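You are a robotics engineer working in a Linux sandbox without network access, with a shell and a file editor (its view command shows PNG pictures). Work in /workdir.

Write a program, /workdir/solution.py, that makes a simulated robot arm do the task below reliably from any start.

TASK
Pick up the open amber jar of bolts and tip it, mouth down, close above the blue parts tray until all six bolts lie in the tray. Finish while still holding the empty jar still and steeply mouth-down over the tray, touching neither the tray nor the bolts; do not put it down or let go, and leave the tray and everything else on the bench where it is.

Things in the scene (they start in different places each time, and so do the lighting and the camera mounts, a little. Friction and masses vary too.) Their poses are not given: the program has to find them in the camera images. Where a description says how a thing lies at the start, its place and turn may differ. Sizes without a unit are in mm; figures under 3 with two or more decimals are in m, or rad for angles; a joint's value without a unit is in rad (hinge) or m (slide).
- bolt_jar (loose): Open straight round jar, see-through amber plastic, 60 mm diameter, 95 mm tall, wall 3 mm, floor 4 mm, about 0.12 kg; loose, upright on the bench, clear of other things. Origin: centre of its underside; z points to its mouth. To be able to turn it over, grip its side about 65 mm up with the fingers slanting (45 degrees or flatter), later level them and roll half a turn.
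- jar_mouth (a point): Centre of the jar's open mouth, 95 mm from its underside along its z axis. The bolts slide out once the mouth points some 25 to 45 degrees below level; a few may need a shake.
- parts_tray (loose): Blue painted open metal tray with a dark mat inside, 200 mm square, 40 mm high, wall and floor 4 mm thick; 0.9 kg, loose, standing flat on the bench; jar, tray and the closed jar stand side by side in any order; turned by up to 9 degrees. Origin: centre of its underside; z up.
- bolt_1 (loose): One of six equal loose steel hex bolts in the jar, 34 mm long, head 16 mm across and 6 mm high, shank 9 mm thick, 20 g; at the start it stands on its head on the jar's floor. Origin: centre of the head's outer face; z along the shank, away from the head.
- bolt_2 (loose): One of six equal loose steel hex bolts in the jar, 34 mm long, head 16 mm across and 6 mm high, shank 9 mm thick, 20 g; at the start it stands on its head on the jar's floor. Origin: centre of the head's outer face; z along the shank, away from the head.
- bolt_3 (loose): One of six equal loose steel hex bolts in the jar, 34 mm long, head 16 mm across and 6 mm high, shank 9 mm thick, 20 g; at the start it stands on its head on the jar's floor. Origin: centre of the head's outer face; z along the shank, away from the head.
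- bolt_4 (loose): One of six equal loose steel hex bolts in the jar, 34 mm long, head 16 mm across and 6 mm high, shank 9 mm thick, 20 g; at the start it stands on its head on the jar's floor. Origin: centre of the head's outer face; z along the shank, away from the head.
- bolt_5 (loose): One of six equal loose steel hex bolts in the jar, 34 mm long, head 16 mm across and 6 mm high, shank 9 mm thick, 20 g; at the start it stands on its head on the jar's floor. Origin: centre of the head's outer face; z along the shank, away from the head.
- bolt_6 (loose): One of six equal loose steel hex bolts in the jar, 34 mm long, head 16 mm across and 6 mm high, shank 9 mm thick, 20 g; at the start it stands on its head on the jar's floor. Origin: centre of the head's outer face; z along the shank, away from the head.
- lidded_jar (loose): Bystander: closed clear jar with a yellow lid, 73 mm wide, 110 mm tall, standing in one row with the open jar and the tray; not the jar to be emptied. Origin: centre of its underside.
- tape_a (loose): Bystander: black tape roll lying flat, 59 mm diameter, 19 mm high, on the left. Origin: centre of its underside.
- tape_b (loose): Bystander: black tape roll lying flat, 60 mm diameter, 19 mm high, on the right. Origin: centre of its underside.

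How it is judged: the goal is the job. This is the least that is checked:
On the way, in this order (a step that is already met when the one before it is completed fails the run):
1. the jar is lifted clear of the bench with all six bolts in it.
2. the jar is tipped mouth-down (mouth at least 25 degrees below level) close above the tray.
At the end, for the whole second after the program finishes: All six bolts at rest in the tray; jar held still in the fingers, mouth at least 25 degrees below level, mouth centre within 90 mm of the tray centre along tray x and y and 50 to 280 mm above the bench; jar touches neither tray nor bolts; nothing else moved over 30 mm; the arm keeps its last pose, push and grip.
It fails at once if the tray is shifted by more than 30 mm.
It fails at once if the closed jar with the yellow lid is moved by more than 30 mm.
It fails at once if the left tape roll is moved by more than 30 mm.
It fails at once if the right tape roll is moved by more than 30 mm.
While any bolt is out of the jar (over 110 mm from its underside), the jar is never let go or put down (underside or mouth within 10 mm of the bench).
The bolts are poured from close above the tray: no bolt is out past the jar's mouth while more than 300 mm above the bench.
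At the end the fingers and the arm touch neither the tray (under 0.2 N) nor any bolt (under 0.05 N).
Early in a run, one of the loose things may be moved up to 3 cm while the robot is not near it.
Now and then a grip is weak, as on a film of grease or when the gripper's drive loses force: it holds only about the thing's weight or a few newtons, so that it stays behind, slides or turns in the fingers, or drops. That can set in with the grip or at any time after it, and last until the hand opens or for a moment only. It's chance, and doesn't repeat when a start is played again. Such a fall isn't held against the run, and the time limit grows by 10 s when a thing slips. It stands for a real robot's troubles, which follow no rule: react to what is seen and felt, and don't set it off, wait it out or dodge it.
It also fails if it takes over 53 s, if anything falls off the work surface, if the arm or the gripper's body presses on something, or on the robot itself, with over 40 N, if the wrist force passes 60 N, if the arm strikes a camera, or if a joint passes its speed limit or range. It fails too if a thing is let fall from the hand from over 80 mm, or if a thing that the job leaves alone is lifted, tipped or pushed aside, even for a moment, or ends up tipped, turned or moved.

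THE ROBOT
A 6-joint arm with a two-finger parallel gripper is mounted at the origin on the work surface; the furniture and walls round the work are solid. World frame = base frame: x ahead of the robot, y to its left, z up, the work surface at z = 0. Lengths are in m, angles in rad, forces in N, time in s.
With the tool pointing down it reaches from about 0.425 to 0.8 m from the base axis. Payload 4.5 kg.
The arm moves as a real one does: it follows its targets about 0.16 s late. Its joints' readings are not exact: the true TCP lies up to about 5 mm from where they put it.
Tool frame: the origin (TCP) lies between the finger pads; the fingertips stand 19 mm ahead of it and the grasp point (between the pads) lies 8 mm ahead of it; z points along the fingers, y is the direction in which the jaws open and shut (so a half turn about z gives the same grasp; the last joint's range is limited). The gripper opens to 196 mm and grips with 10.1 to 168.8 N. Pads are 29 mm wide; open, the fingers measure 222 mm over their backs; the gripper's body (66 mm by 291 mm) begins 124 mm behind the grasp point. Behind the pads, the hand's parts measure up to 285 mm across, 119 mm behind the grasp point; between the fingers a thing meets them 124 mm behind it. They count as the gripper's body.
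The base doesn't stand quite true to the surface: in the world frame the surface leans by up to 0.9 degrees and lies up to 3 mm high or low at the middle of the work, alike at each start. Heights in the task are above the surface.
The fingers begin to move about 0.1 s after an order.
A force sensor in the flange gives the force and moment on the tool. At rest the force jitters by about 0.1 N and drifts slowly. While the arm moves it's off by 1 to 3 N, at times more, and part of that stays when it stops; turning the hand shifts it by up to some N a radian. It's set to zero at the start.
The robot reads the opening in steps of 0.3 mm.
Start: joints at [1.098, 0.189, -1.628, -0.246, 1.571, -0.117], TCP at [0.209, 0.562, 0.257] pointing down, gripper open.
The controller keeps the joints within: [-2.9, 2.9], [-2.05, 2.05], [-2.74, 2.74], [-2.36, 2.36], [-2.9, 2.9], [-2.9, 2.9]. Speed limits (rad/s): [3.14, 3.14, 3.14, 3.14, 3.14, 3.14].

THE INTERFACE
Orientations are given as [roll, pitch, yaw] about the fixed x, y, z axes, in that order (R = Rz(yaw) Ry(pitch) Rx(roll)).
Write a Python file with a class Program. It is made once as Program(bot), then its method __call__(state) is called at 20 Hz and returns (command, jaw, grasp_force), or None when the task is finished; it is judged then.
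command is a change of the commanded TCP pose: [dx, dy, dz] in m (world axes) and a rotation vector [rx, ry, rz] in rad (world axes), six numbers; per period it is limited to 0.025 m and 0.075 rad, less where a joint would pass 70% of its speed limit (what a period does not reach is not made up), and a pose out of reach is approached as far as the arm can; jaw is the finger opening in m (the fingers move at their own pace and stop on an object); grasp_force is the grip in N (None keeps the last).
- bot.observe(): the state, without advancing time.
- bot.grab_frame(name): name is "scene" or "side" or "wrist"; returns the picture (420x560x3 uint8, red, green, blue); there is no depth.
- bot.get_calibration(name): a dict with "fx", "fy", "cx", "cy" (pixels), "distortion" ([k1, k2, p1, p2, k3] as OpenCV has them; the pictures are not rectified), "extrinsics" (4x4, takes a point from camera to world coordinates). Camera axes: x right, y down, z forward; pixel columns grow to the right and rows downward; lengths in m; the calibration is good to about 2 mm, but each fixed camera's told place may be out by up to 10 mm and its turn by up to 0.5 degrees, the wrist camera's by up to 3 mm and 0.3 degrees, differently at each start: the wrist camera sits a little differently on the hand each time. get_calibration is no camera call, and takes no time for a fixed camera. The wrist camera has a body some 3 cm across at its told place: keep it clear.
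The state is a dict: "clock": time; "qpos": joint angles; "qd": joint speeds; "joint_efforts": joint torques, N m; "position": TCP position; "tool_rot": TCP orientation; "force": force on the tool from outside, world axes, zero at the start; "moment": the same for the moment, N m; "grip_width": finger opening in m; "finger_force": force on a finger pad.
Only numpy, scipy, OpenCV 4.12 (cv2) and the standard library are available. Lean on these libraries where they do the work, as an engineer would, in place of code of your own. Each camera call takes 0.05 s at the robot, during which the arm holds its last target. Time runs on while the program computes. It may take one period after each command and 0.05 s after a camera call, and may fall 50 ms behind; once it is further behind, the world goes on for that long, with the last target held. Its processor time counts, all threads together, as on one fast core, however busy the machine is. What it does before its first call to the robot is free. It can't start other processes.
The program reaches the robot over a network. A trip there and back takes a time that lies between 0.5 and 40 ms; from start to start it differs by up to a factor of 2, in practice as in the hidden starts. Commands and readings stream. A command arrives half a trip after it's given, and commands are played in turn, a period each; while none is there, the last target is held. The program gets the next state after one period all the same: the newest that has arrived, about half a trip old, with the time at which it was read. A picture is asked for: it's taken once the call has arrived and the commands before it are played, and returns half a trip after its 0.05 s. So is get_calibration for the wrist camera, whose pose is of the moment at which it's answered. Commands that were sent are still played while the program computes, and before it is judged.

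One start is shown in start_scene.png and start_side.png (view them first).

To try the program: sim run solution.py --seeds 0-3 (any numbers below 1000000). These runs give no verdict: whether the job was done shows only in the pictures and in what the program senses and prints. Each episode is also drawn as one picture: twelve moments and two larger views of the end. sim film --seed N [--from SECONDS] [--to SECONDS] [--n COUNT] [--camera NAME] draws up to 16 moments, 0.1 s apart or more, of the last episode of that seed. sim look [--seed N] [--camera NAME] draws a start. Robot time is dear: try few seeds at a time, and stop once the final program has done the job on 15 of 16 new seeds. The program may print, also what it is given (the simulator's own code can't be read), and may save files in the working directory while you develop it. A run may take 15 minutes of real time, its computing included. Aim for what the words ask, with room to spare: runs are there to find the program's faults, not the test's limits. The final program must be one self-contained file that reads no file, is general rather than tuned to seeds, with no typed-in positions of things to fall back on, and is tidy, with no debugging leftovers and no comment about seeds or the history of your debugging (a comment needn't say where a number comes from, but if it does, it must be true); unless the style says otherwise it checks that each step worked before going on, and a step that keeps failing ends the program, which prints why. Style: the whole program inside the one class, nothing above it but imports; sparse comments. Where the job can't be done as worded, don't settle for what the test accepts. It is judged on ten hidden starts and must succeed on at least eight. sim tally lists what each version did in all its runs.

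View /workdir/start_scene.png

View /workdir/start_side.png

```bash
cd /workdir; ls -la; sim --help; sim run --help; sim look --help; sim film --help; nproc; python3 -V
```

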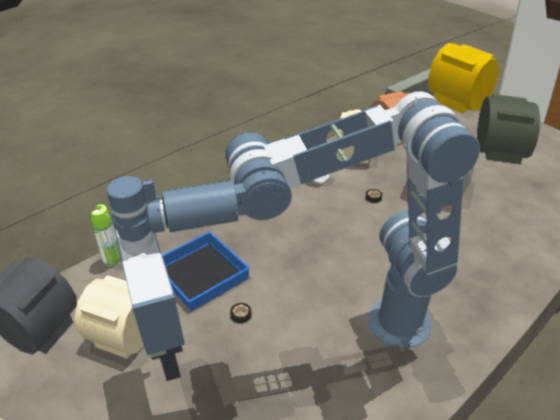

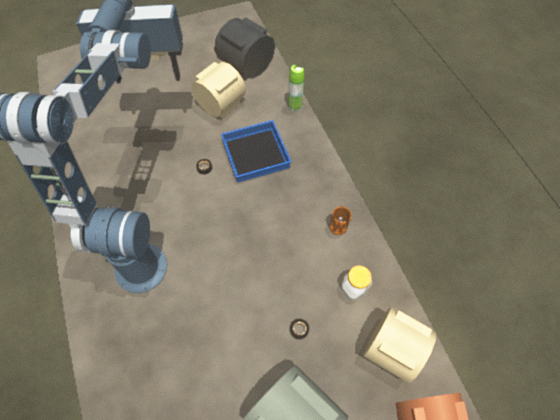

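```text
total 696
drwxr-xr-x  3 agent agent   4096 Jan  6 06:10 .
drwxr-xr-x 23 root  root    4096 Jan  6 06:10 ..
drwxr-xr-x  2 agent agent   4096 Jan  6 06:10 pics
-rw-r--r--  1 agent agent 307790 Jan  1  1970 start_scene.png
-rw-r--r--  1 agent agent 385186 Jan  1  1970 start_side.png
usage: sim [-h] {run,look,film,tally} ...

positional arguments:
  {run,look,film,tally}

options:
  -h, --help            show this help message and exit
usage: sim run [-h] [--seeds SEEDS] [--film] program

positional arguments:
  program

options:
  -h, --help     show this help message and exit
  --seeds SEEDS
  --film
usage: sim look [-h] [--seed SEED] [--camera CAMERA]

options:
  -h, --help       show this help message and exit
  --seed SEED
  --camera CAMERA
usage: sim film [-h] [--seed SEED] [--from START] [--to STOP] [--n N]
                [--camera CAMERA]

options:
  -h, --help       show this help message and exit
  --seed SEED
  --from START
  --to STOP
  --n N
  --camera CAMERA
4
Python 3.13.15
```

```bash
cd /workdir; for s in 1 2 3; do sim look --seed $s; done; sim look --seed 1 --camera wrist; ls pics
cat > probe.py <<'E'
import numpy as np, cv2
class Program:
    def __init__(s,bot):
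        s.bot=bot
        np.set_printoptions(precision=4,suppress=True)
        print(bot.observe())
        for n in ("scene","side","wrist"):
            print(n,bot.get_calibration(n))
    def __call__(s,st):
        return None
E
sim run probe.py --seeds 0-1
```

```text
picture: /workdir/pics/look_1.png
picture: /workdir/pics/look_2.png
picture: /workdir/pics/look_3.png
picture: /workdir/pics/look_4.png
look_1.png
look_2.png
look_3.png
look_4.png
seed 0: ran (1.33 s)
  peaks (forces smoothed over 0.04 s; joint_speed as a share of its limit): {'wrist_N': 0.03, 'joint_speed': 0.0}
  printed:
    {'clock': 0.0, 'qpos': array([ 1.098 ,  0.1893, -1.6287, -0.2456,  1.5708, -0.117 ]), 'qd': array([ 0.0005, -0.0002, -0.0006, -0.0004, -0.0008, -0.    ]), 'joint_efforts': array([ -0.337 , -37.6018,  29.2045,  -8.2215,  -0.0519,   0.0113]), 'position': array([0.2088, 0.5621, 0.2567]), 'tool_rot': array([-3.1414,  0.0016,  1.215 ]), 'force': array([0., 0., 0.]), 'moment': array([-0.    , -0.0006,  0.0003]), 'finger_force': 0.0, 'grip_width': 0.196552}
    scene {'fx': 515.8907458833685, 'fy': 515.8907458833685, 'cx': 276.60822263483766, 'cy': 209.19405326264467, 'distortion': array([-0.1899,  0.    ,  0.    ,  0.    ,  0.    ]), 'extrinsics': array([[-0.6738, -0.4604,  0.578 , -0.4432],
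           [-0.7384,  0.4499, -0.5024,  0.7814],
           [-0.0287, -0.7653, -0.6431,  1.0916],
           [ 0.    ,  0.    ,  0.    ,  1.    ]])}
    side {'fx': 413.54381412278593, 'fy': 413.54381412278593, 'cx': 280.90755083350655, 'cy': 208.42628990101244, 'distortion': array([-0.1099,  0.    ,  0.    ,  0.    ,  0.    ]), 'extrinsics': array([[ 0.8969, -0.3964,  0.1959,  0.2252],
           [-0.4412, -0.7741,  0.454 , -0.5979],
           [-0.0283, -0.4936, -0.8692,  1.2223],
           [ 0.    ,  0.    ,  0.    ,  1.    ]])}
    wrist {'fx': 390.45146424523733, 'fy': 390.45146424523733, 'cx': 275.2760474041112, 'cy': 216.799494304649, 'distortion': array([-0.0942,  0.    ,  0.    ,  0.    ,  0.    ]), 'extrinsics': array([[ 0.9373, -0.3404, -0.0741,  0.2433],
           [-0.3484, -0.9159, -0.1996,  0.6306],
           [ 0.0001,  0.2129, -0.9771,  0.4829],
           [ 0.    ,  0.    ,  0.    ,  1.    ]])}
seed 1: ran (1.32 s)
  peaks (forces smoothed over 0.04 s; joint_speed as a share of its limit): {'wrist_N': 0.03, 'joint_speed': 0.0}
  printed:
    {'clock': 0.0, 'qpos': array([ 1.098 ,  0.1893, -1.6288, -0.2456,  1.5708, -0.117 ]), 'qd': array([-0.0001,  0.0002, -0.0005, -0.0001,  0.0009,  0.0007]), 'joint_efforts': array([ -0.3309, -37.6387,  29.2184,  -8.2174,  -0.0208,   0.0263]), 'position': array([0.2088, 0.5621, 0.2567]), 'tool_rot': array([-3.1414,  0.0016,  1.215 ]), 'force': array([0., 0., 0.]), 'moment': array([0.0065, 0.0043, 0.0024]), 'finger_force': 0.0, 'grip_width': 0.196552}
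    scene {'fx': 515.8907458833685, 'fy': 515.8907458833685, 'cx': 276.60822263483766, 'cy': 209.19405326264467, 'distortion': array([-0.1899,  0.    ,  0.    ,  0.    ,  0.    ]), 'extrinsics': array([[-0.6433, -0.4826,  0.5943, -0.4254],
           [-0.7655,  0.4191, -0.4883,  0.8009],
           [-0.0134, -0.7691, -0.639 ,  1.0906],
           [ 0.    ,  0.    ,  0.    ,  1.    ]])}
    side {'fx': 413.54381412278593, 'fy': 413.54381412278593, 'cx': 280.90755083350655, 'cy': 208.42628990101244, 'distortion': array([-0.1099,  0.    ,  0.    ,  0.    ,  0.    ]), 'extrinsics': array([[ 0.9083, -0.3766,  0.1821,  0.2431],
           [-0.4179, -0.7989,  0.4326, -0.5936],
           [-0.0175, -0.469 , -0.883 ,  1.2459],
           [ 0.    ,  0.    ,  0.    ,  1.    ]])}
    wrist {'fx': 390.45146424523733, 'fy': 390.45146424523733, 'cx': 275.2760474041112, 'cy': 216.799494304649, 'distortion': array([-0.0942,  0.    ,  0.    ,  0.    ,  0.    ]), 'extrinsics': array([[ 0.9373, -0.3404, -0.0741,  0.2433],
           [-0.3484, -0.9159, -0.1996,  0.6306],
           [ 0.0001,  0.2129, -0.9771,  0.4829],
           [ 0.    ,  0.    ,  0.    ,  1.    ]])}
2 run
```

View /workdir/pics/look_1.png

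View /workdir/pics/look_2.png

View /workdir/pics/look_4.png

```bash
cd /workdir; ls -la . pics
```

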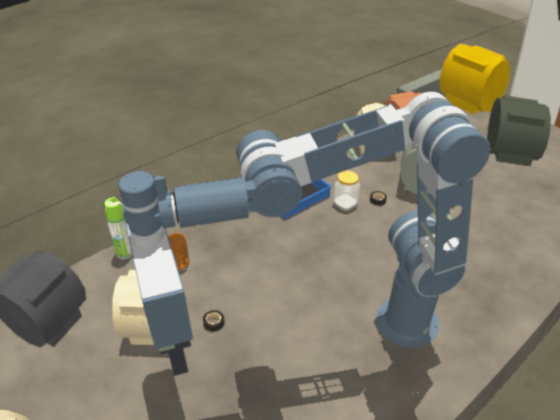

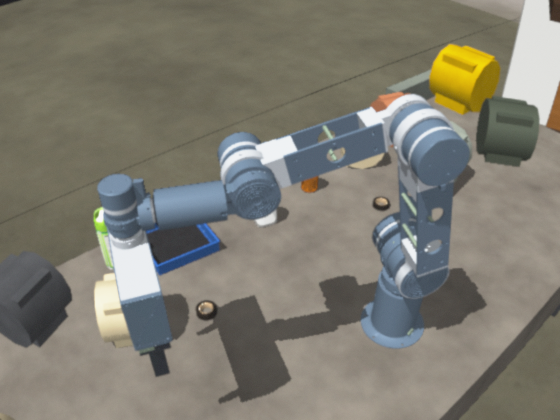

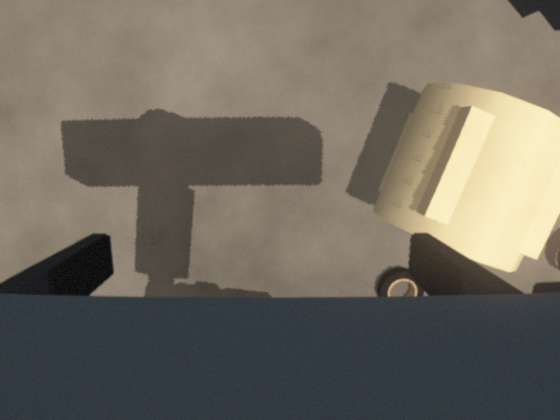

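```text
.:
total 700
drwxr-xr-x  3 agent agent   4096 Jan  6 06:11 .
drwxr-xr-x 23 root  root    4096 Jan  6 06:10 ..
drwxr-xr-x  2 agent agent   4096 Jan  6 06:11 pics
-rw-r--r--  1 agent agent    297 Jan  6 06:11 probe.py
-rw-r--r--  1 agent agent 307790 Jan  1  1970 start_scene.png
-rw-r--r--  1 agent agent 385186 Jan  1  1970 start_side.png

pics:
total 1224
drwxr-xr-x 2 agent agent   4096 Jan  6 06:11 .
drwxr-xr-x 3 agent agent   4096 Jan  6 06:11 ..
-rw-r--r-- 1 agent agent 301679 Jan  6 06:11 look_1.png
-rw-r--r-- 1 agent agent 305267 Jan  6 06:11 look_2.png
-rw-r--r-- 1 agent agent 303650 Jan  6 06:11 look_3.png
-rw-r--r-- 1 agent agent 324741 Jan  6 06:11 look_4.png
```

```bash
cd /workdir; mkdir -p data; cat > probe.py <<'E'
import numpy as np, cv2, pickle, os
class Program:
    def __init__(s,bot):
        d={n:(bot.grab_frame(n),bot.get_calibration(n)) for n in ("scene","side")}
        import hashlib
        h=hashlib.md5(d['side'][1]['extrinsics'].tobytes()).hexdigest()[:6]
        print(h)
        pickle.dump(d,open(f'/workdir/data/start_{h}.pkl','wb'))
    def __call__(s,st):
        return None
E
sim run probe.py --seeds 0-11 | grep -v peaks | tr '\n' ' '
cat > kin.py <<'E'
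import numpy as np, cv2, pickle
class Program:
    def __init__(s,bot):
        s.bot=bot; s.log=[]; s.g=s.run()
    def run(s):
        for c,n in [([0,0,.01,0,0,0],15),([0.012,-.014,0,0,0,-0.03],35),([0,0,0,.03,0,0],25),([0,0,0,0,-.03,0],15),([0.004,-.004,-.004,0,0,.04],20),([0,0,0,-.04,0,0.0],20)]:
            for i in range(n): yield c
            for i in range(10): yield [0]*6
            s.log[-1]['cal']=s.bot.get_calibration('wrist')
            s.log[-1]['img']={n:s.bot.grab_frame(n) for n in ('scene','side','wrist')}
    def __call__(s,st):
        s.log.append(dict(st))
        c=next(s.g,None)
        if c is None:
            pickle.dump(s.log,open('/workdir/data/kin.pkl','wb')); return None
        s.log[-1]['cmd']=c
        return c,0.196,None
E
sim run kin.py --seeds 0; ls data pics
```

```text
seed 0: ran (1.47 s)   printed:     bffe50 seed 1: ran (1.45 s)   printed:     f058c9 seed 2: ran (1.44 s)   printed:     dbf3de seed 3: ran (1.47 s)   printed:     8f6194 seed 4: ran (1.44 s)   printed:     70a6a0 seed 5: ran (1.45 s)   printed:     fbe554 seed 6: ran (1.47 s)   printed:     33cc85 seed 7: ran (1.47 s)   printed:     8dde25 seed 8: ran (1.45 s)   printed:     b05d47 seed 9: ran (1.46 s)   printed:     67626c seed 10: ran (1.45 s)   printed:     5516c5 seed 11: ran (1.47 s)   printed:     747c08 12 run seed 0: ran (12.59 s)
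  peaks (forces smoothed over 0.04 s; joint_speed as a share of its limit): {'wrist_N': 5.08, 'joint_speed': 0.7}
seed 0 drawn, picture: /workdir/pics/film_15_0.png
1 run
data:
kin.pkl
start_33cc85.pkl
start_5516c5.pkl
start_67626c.pkl
start_70a6a0.pkl
start_747c08.pkl
start_8dde25.pkl
start_8f6194.pkl
start_b05d47.pkl
start_bffe50.pkl
start_dbf3de.pkl
start_f058c9.pkl
start_fbe554.pkl

pics:
film_15_0.png
look_1.png
look_2.png
look_3.png
look_4.png
```

```bash
cd /workdir; cat > m.py <<'E'
import pickle,glob,numpy as np,cv2,os
fs=sorted(glob.glob('data/start_*'),key=os.path.getmtime)
ims=[pickle.load(open(f,'rb'))['side'][0][:,100:500,::-1] for f in fs]
cv2.imwrite('pics/m.png',np.vstack([np.hstack(ims[i:i+4]) for i in (0,4,8)]))
L=pickle.load(open('data/kin.pkl','rb'))
r=[np.hstack([l['img'][n][:,:,::-1] for n in ('scene','side','wrist')]) for l in L if 'img' in l]
cv2.imwrite('pics/k.png',np.vstack([r[1],r[2],r[5]]))
np.set_printoptions(precision=3,suppress=True,linewidth=200)
for l in L[::6]: print(round(l['clock'],2),l['qpos'],l['position'],l['tool_rot'],l['force'])
E
python3 m.py
```

View /workdir/pics/m.png

View /workdir/pics/k.png

```text
0.0 [ 1.098  0.189 -1.629 -0.246  1.571 -0.117] [0.209 0.562 0.257] [-3.141  0.002  1.215] [0. 0. 0.]
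0.28 [ 1.098  0.178 -1.563 -0.166  1.571 -0.117] [0.209 0.562 0.281] [-3.141  0.004  1.215] [ 0.56  -1.429 -1.086]
0.58 [ 1.098  0.166 -1.386  0.021  1.571 -0.117] [0.209 0.563 0.34 ] [-3.141  0.002  1.215] [-1.907  0.516 -2.065]
0.88 [ 1.098  0.181 -1.179  0.208  1.571 -0.117] [0.209 0.563 0.399] [ 3.141 -0.002  1.215] [-0.846 -0.484  2.443]
1.18 [ 1.098  0.188 -1.143  0.241  1.571 -0.117] [0.209 0.562 0.407] [-3.142  0.001  1.215] [ 0.237 -0.048 -0.563]
1.78 [ 1.05   0.151 -1.187  0.235  1.572 -0.117] [0.228 0.54  0.406] [-3.14   0.003  1.167] [-3.714  2.783 -0.916]
2.08 [ 0.867  0.045 -1.305  0.223  1.571 -0.126] [0.298 0.46  0.407] [-3.141  0.002  0.994] [ 0.643 -0.179 -0.084]
2.38 [ 0.66  -0.011 -1.362  0.221  1.571 -0.154] [0.37  0.376 0.407] [-3.141  0.002  0.814] [ 1.125 -1.634 -1.115]
2.68 [ 0.452 -0.007 -1.358  0.221  1.571 -0.182] [0.441 0.292 0.407] [-3.141  0.001  0.634] [ 2.648 -1.152 -1.242]
2.98 [ 0.259  0.06  -1.288  0.222  1.571 -0.195] [0.514 0.209 0.408] [-3.141 -0.001  0.454] [ 3.81  -3.793  0.804]
3.28 [ 0.092  0.184 -1.144  0.242  1.571 -0.183] [0.586 0.125 0.408] [-3.141 -0.001  0.275] [ 5.187 -3.845 -0.343]
3.58 [ 0.007  0.281 -1.021  0.269  1.57  -0.163] [0.627 0.074 0.407] [3.141 0.001 0.17 ] [ 5.202 -4.88  -0.233]
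4.18 [ 0.003  0.286 -1.015  0.27   1.572 -0.161] [0.629 0.073 0.408] [-3.14  -0.     0.165] [ 4.342 -3.09  -0.325]
4.48 [-0.059  0.278 -1.03   0.272  1.703 -0.224] [0.629 0.073 0.407] [-3.011 -0.02   0.163] [ 4.574 -3.551  0.119]
4.78 [-0.142  0.274 -1.046  0.298  1.878 -0.313] [0.629 0.072 0.407] [-2.834 -0.048  0.157] [ 4.476 -4.64   0.121]
5.08 [-0.219  0.282 -1.05   0.355  2.048 -0.412] [0.629 0.072 0.408] [-2.657 -0.077  0.146] [ 4.903 -4.524  0.698]
5.38 [-0.288  0.31  -1.033  0.451  2.209 -0.527] [0.629 0.073 0.407] [-2.477 -0.101  0.13 ] [ 4.816 -4.099  1.513]
5.68 [-0.314  0.327 -1.017  0.505  2.274 -0.581] [0.629 0.072 0.408] [-2.401 -0.112  0.121] [ 5.068 -4.431  1.762]
6.28 [-0.316  0.32  -1.034  0.492  2.279 -0.586] [0.629 0.072 0.407] [-2.399 -0.12   0.121] [ 5.182 -4.348  1.037]
6.58 [-0.333  0.2   -1.287  0.239  2.323 -0.622] [0.63  0.072 0.407] [-2.417 -0.271  0.125] [ 3.714 -4.534  2.451]
6.88 [-0.355  0.091 -1.549 -0.057  2.381 -0.659] [0.63  0.072 0.407] [-2.442 -0.449  0.133] [ 4.075 -4.412  4.226]
7.17 [-0.368  0.044 -1.689 -0.234  2.418 -0.677] [0.629 0.072 0.407] [-2.459 -0.552  0.141] [ 3.117 -3.876  3.895]
7.78 [-0.369  0.041 -1.694 -0.241  2.42  -0.68 ] [0.629 0.072 0.408] [-2.461 -0.559  0.144] [ 1.165 -2.461  3.959]
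8.07 [-0.383  0.2   -1.411  0.095  2.413 -0.965] [0.648 0.055 0.391] [-2.464 -0.56   0.32 ] [ 2.976 -1.935  4.041]
8.38 [-0.385  0.49  -0.905  0.553  2.351 -1.299] [0.673 0.03  0.369] [-2.465 -0.56   0.556] [ 2.206 -3.932  4.076]
8.68 [-0.376  0.829 -0.265  0.983  2.286 -1.491] [0.692 0.012 0.353] [-2.466 -0.562  0.72 ] [ 4.086 -3.225  7.162]
8.97 [-0.367  0.936 -0.097  1.095  2.24  -1.589] [0.684 0.011 0.328] [-2.479 -0.566  0.825] [ 1.426 -2.179  4.438]
9.57 [-0.365  0.939 -0.095  1.097  2.236 -1.594] [0.683 0.011 0.326] [-2.48  -0.564  0.832] [ 1.42  -2.102  4.979]
9.88 [-0.32   0.769 -0.414  0.818  2.119 -1.459] [0.684 0.011 0.325] [-2.6   -0.438  0.893] [ 0.841 -0.79   3.731]
10.18 [-0.243  0.662 -0.59   0.608  1.931 -1.291] [0.683 0.011 0.325] [-2.753 -0.248  0.946] [1.192 0.3   2.271]
10.47 [-0.154  0.614 -0.665  0.495  1.724 -1.143] [0.683 0.011 0.325] [-2.893 -0.052  0.967] [1.865 0.007 1.181]
10.78 [-0.098  0.602 -0.688  0.457  1.599 -1.062] [0.683 0.012 0.325] [-2.974  0.061  0.966] [ 0.96   0.003 -0.025]
```

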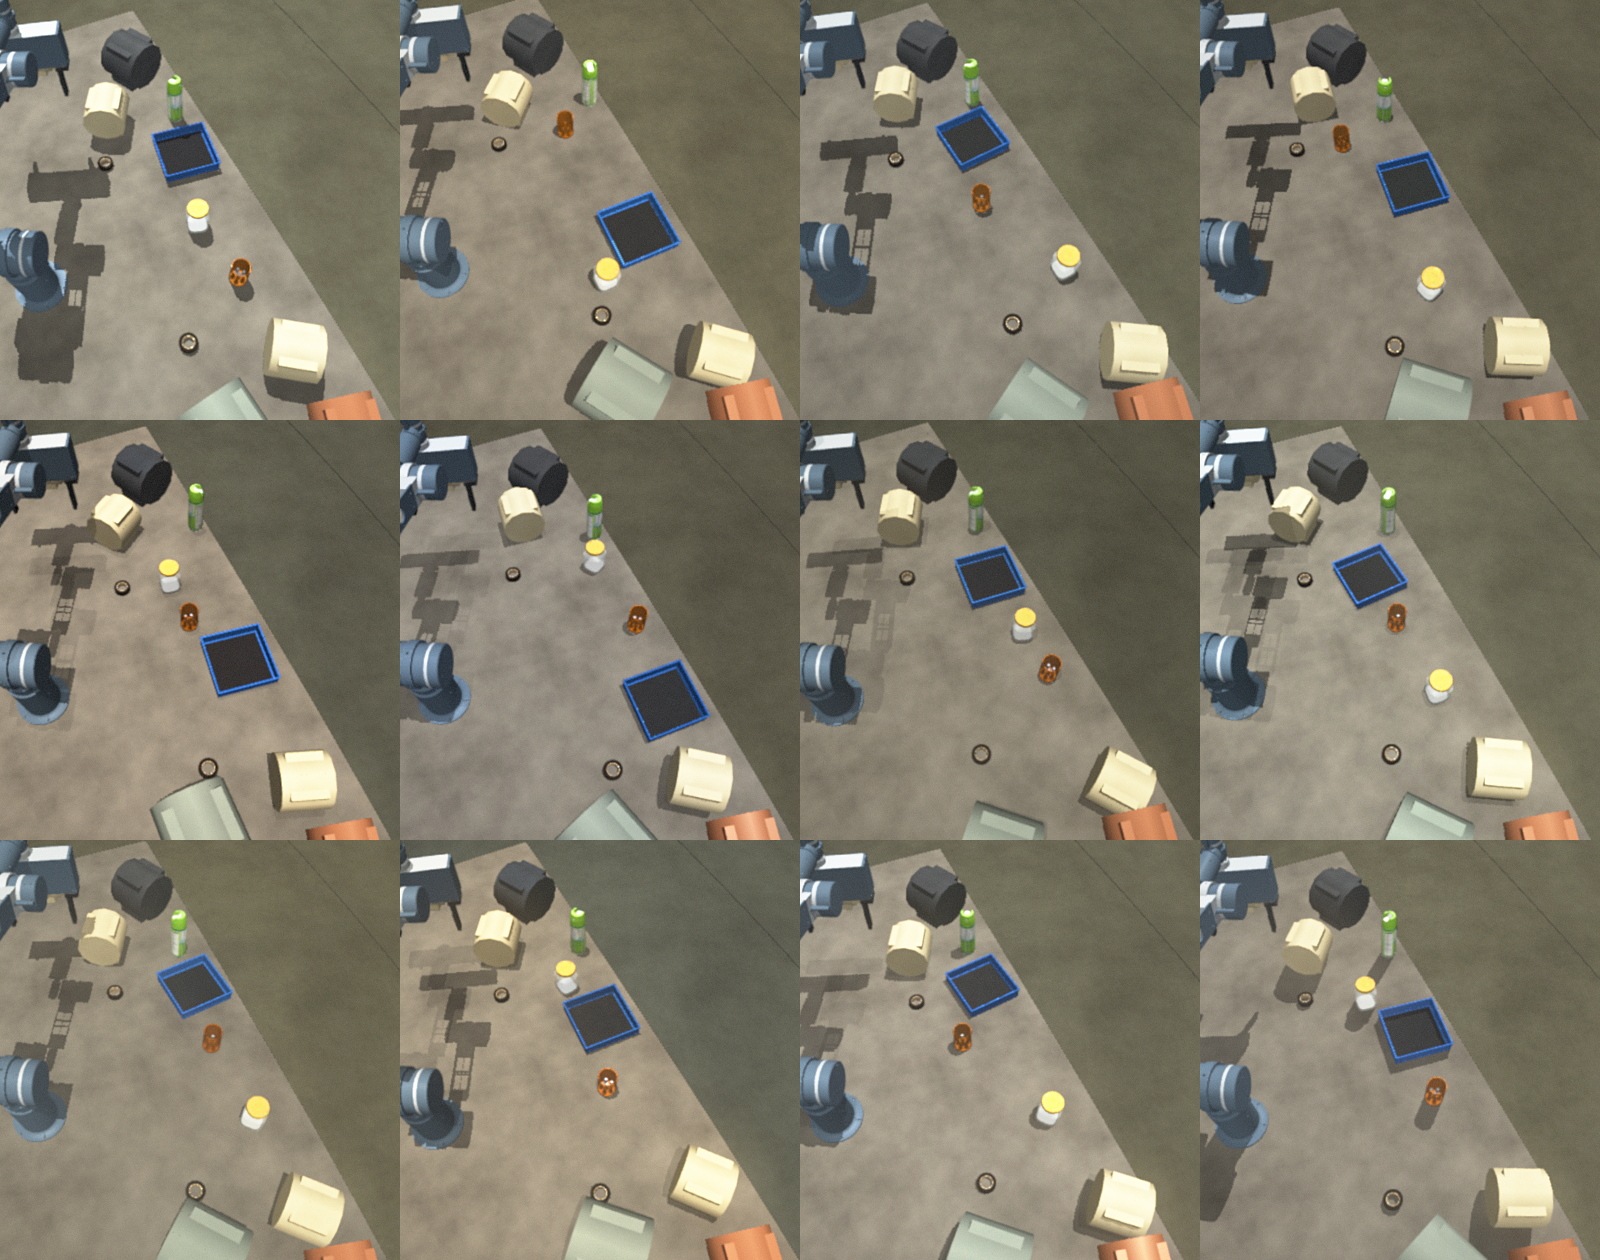

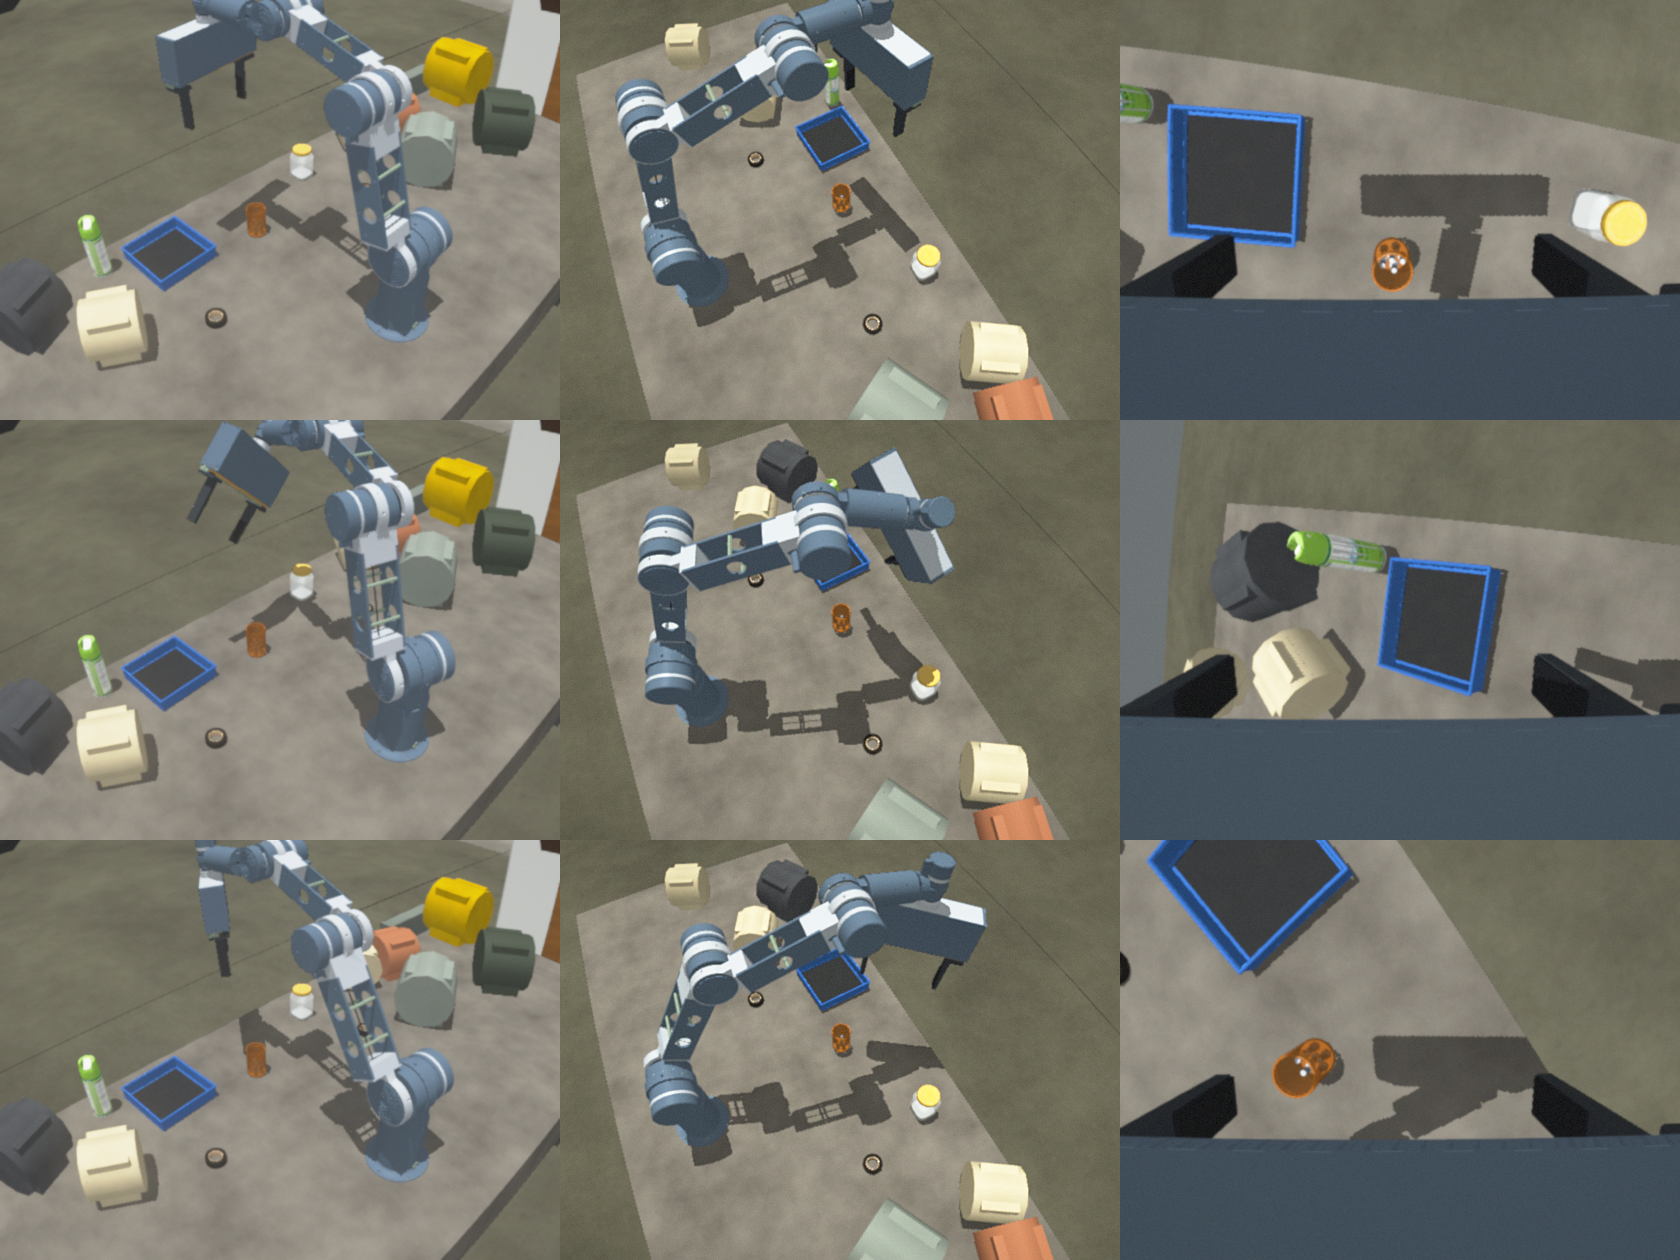

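```bash
cd /workdir; cat > fit.py <<'E'
import pickle,glob,numpy as np,cv2,os
from scipy.spatial.transform import Rotation as Ro
from scipy.optimize import least_squares
np.set_printoptions(precision=4,suppress=True,linewidth=200)
L=pickle.load(open('data/kin.pkl','rb'))
def R(ax,a): return Ro.from_euler(ax,a).as_matrix()
def fk(q,p):
    R1=R('z',q[0]); R2=R1@R('y',q[1]); R3=R2@R('y',-q[2]); R4=R3@R('y',q[3])
    R5=R4@R('z',q[4]-np.pi/2); R6=R5@R('y',np.pi/2)@R('z',q[5])@R('z',np.pi)
    P=np.array([0,0,p[0]])+R1@[p[6],p[3],0]+R2@[p[7],0,p[1]]+R3@[p[8],0,p[2]]+R4@[0,0,p[4]]+R6@[0,0,p[5]]
    return P,R6
for l in L[::30]:
    P,Rr=fk(l['qpos'],np.zeros(9)); print(Ro.from_matrix(Rr).as_euler('xyz'),l['tool_rot'])
r=least_squares(lambda p:np.concatenate([fk(l['qpos'],p)[0]-l['position'] for l in L]),np.zeros(9))
print(r.x,np.abs(r.fun).max())
for l in L:
    if 'cal' in l:
        T=np.eye(4);T[:3,:3]=Ro.from_euler('xyz',l['tool_rot']).as_matrix();T[:3,3]=l['position']
        print((np.linalg.inv(T)@l['cal']['extrinsics'])[:3].ravel())
def ray(c,uv):
    K=np.array([[c['fx'],0,c['cx']],[0,c['fy'],c['cy']],[0,0,1]])
    n=cv2.undistortPoints(np.array([[uv]],float),K,c['distortion']).ravel()
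    return c['extrinsics'][:3,3],c['extrinsics'][:3,:3]@[*n,1]
def hit(c,uv,z):
    o,d=ray(c,uv); return (o+d*(z-o[2])/d[2])[:2]
for f in sorted(glob.glob('data/start_*'),key=os.path.getmtime):
    im,c=pickle.load(open(f,'rb'))['side']; h=cv2.cvtColor(im,cv2.COLOR_RGB2HSV)
    out=f[-10:-4]
    for nm,lo,hi,z in [('jar',(5,170,50),(20,255,255),.047),('tray',(100,150,60),(120,255,255),.03),('lid',(22,130,170),(32,255,255),.11),('grn',(35,130,100),(50,255,255),.1)]:
        m=cv2.inRange(h,lo,hi); m[340:]=0
        n,lab,st,ce=cv2.connectedComponentsWithStats(m); k=1+st[1:,4].argmax()
        out+=f' {nm} {hit(c,ce[k],z).round(3)} {st[k,4]}'
    print(out)
E
python3 fit.py
```

```text
[-3.1414  0.0016  1.215 ] [-3.1414  0.0016  1.215 ]
[-3.1404  0.0028  1.1674] [-3.1404  0.0028  1.1674]
[-3.141  -0.0007  0.2751] [-3.141  -0.0007  0.2751]
[-2.6567 -0.0771  0.1458] [-2.6567 -0.0771  0.1458]
[-2.442  -0.4487  0.133 ] [-2.442  -0.4487  0.133 ]
[-2.4658 -0.5618  0.7198] [-2.4658 -0.5618  0.7198]
[-2.8927 -0.0519  0.9668] [-2.8927 -0.0519  0.9668]
[ 0.2644  0.3739  0.3106  0.0701  0.2245  0.2986 -0.     -0.     -0.    ] 1.4459877739625426e-10
[-0.0001 -0.9774 -0.2112  0.0759  1.     -0.0001  0.0003  0.0084 -0.0003 -0.2112  0.9774 -0.2264]
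[-0.0002 -0.9774 -0.2113  0.0759  1.     -0.0003  0.0002  0.0085 -0.0003 -0.2113  0.9774 -0.2262]
[-0.     -0.9774 -0.2113  0.0759  1.     -0.      0.0002  0.0084 -0.0002 -0.2113  0.9774 -0.2263]
[ 0.0002 -0.9775 -0.2111  0.0759  1.      0.0001  0.0004  0.0083 -0.0004 -0.2111  0.9775 -0.2263]
[ 0.     -0.9774 -0.2114  0.0759  1.     -0.      0.0001  0.0084 -0.0001 -0.2114  0.9774 -0.2262]
[-0.0002 -0.9774 -0.2114  0.0759  1.     -0.0003  0.0005  0.0084 -0.0005 -0.2114  0.9774 -0.2263]
dbf3de jar [ 0.592 -0.23 ] 320 tray [0.657 0.285] 1051 lid [ 0.55  -0.022] 26 grn [0.717 0.536] 141
f058c9 jar [0.584 0.342] 353 tray [ 0.645 -0.128] 1138 lid [ 0.464 -0.249] 321 grn [0.757 0.494] 137
bffe50 jar [0.508 0.055] 324 tray [0.608 0.313] 1118 lid [ 0.633 -0.273] 258 grn [0.715 0.56 ] 150
8f6194 jar [0.496 0.361] 322 tray [0.667 0.092] 1158 lid [ 0.538 -0.274] 313 grn [0.725 0.483] 154
fbe554 jar [0.536 0.079] 341 tray [ 0.642 -0.113] 1243 lid [0.534 0.254] 175 grn [0.764 0.553] 152
33cc85 jar [0.698 0.003] 352 tray [ 0.662 -0.274] 1215 lid [0.676 0.304] 153 grn [0.77  0.502] 146
70a6a0 jar [ 0.633 -0.222] 138 tray [0.652 0.223] 651 lid [ 0.642 -0.037] 257 grn [0.727 0.521] 145
8dde25 jar [0.541 0.016] 56 tray [0.55  0.273] 615 lid [ 0.562 -0.25 ] 42 grn [0.739 0.528] 121
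5516c5 jar [0.604 0.042] 44 tray [0.671 0.298] 482 lid [ 0.611 -0.248] 323 grn [0.682 0.536] 147
b05d47 jar [ 0.527 -0.161] 106 tray [0.66  0.069] 346 lid [0.594 0.285] 144 grn [0.739 0.49 ] 150
67626c jar [0.46  0.064] 39 tray [0.626 0.318] 486 lid [ 0.603 -0.261] 39 grn [0.67  0.577] 138
747c08 jar [ 0.574 -0.181] 21 tray [0.669 0.074] 443 lid [0.549 0.291] 99 grn [0.752 0.542] 129
```

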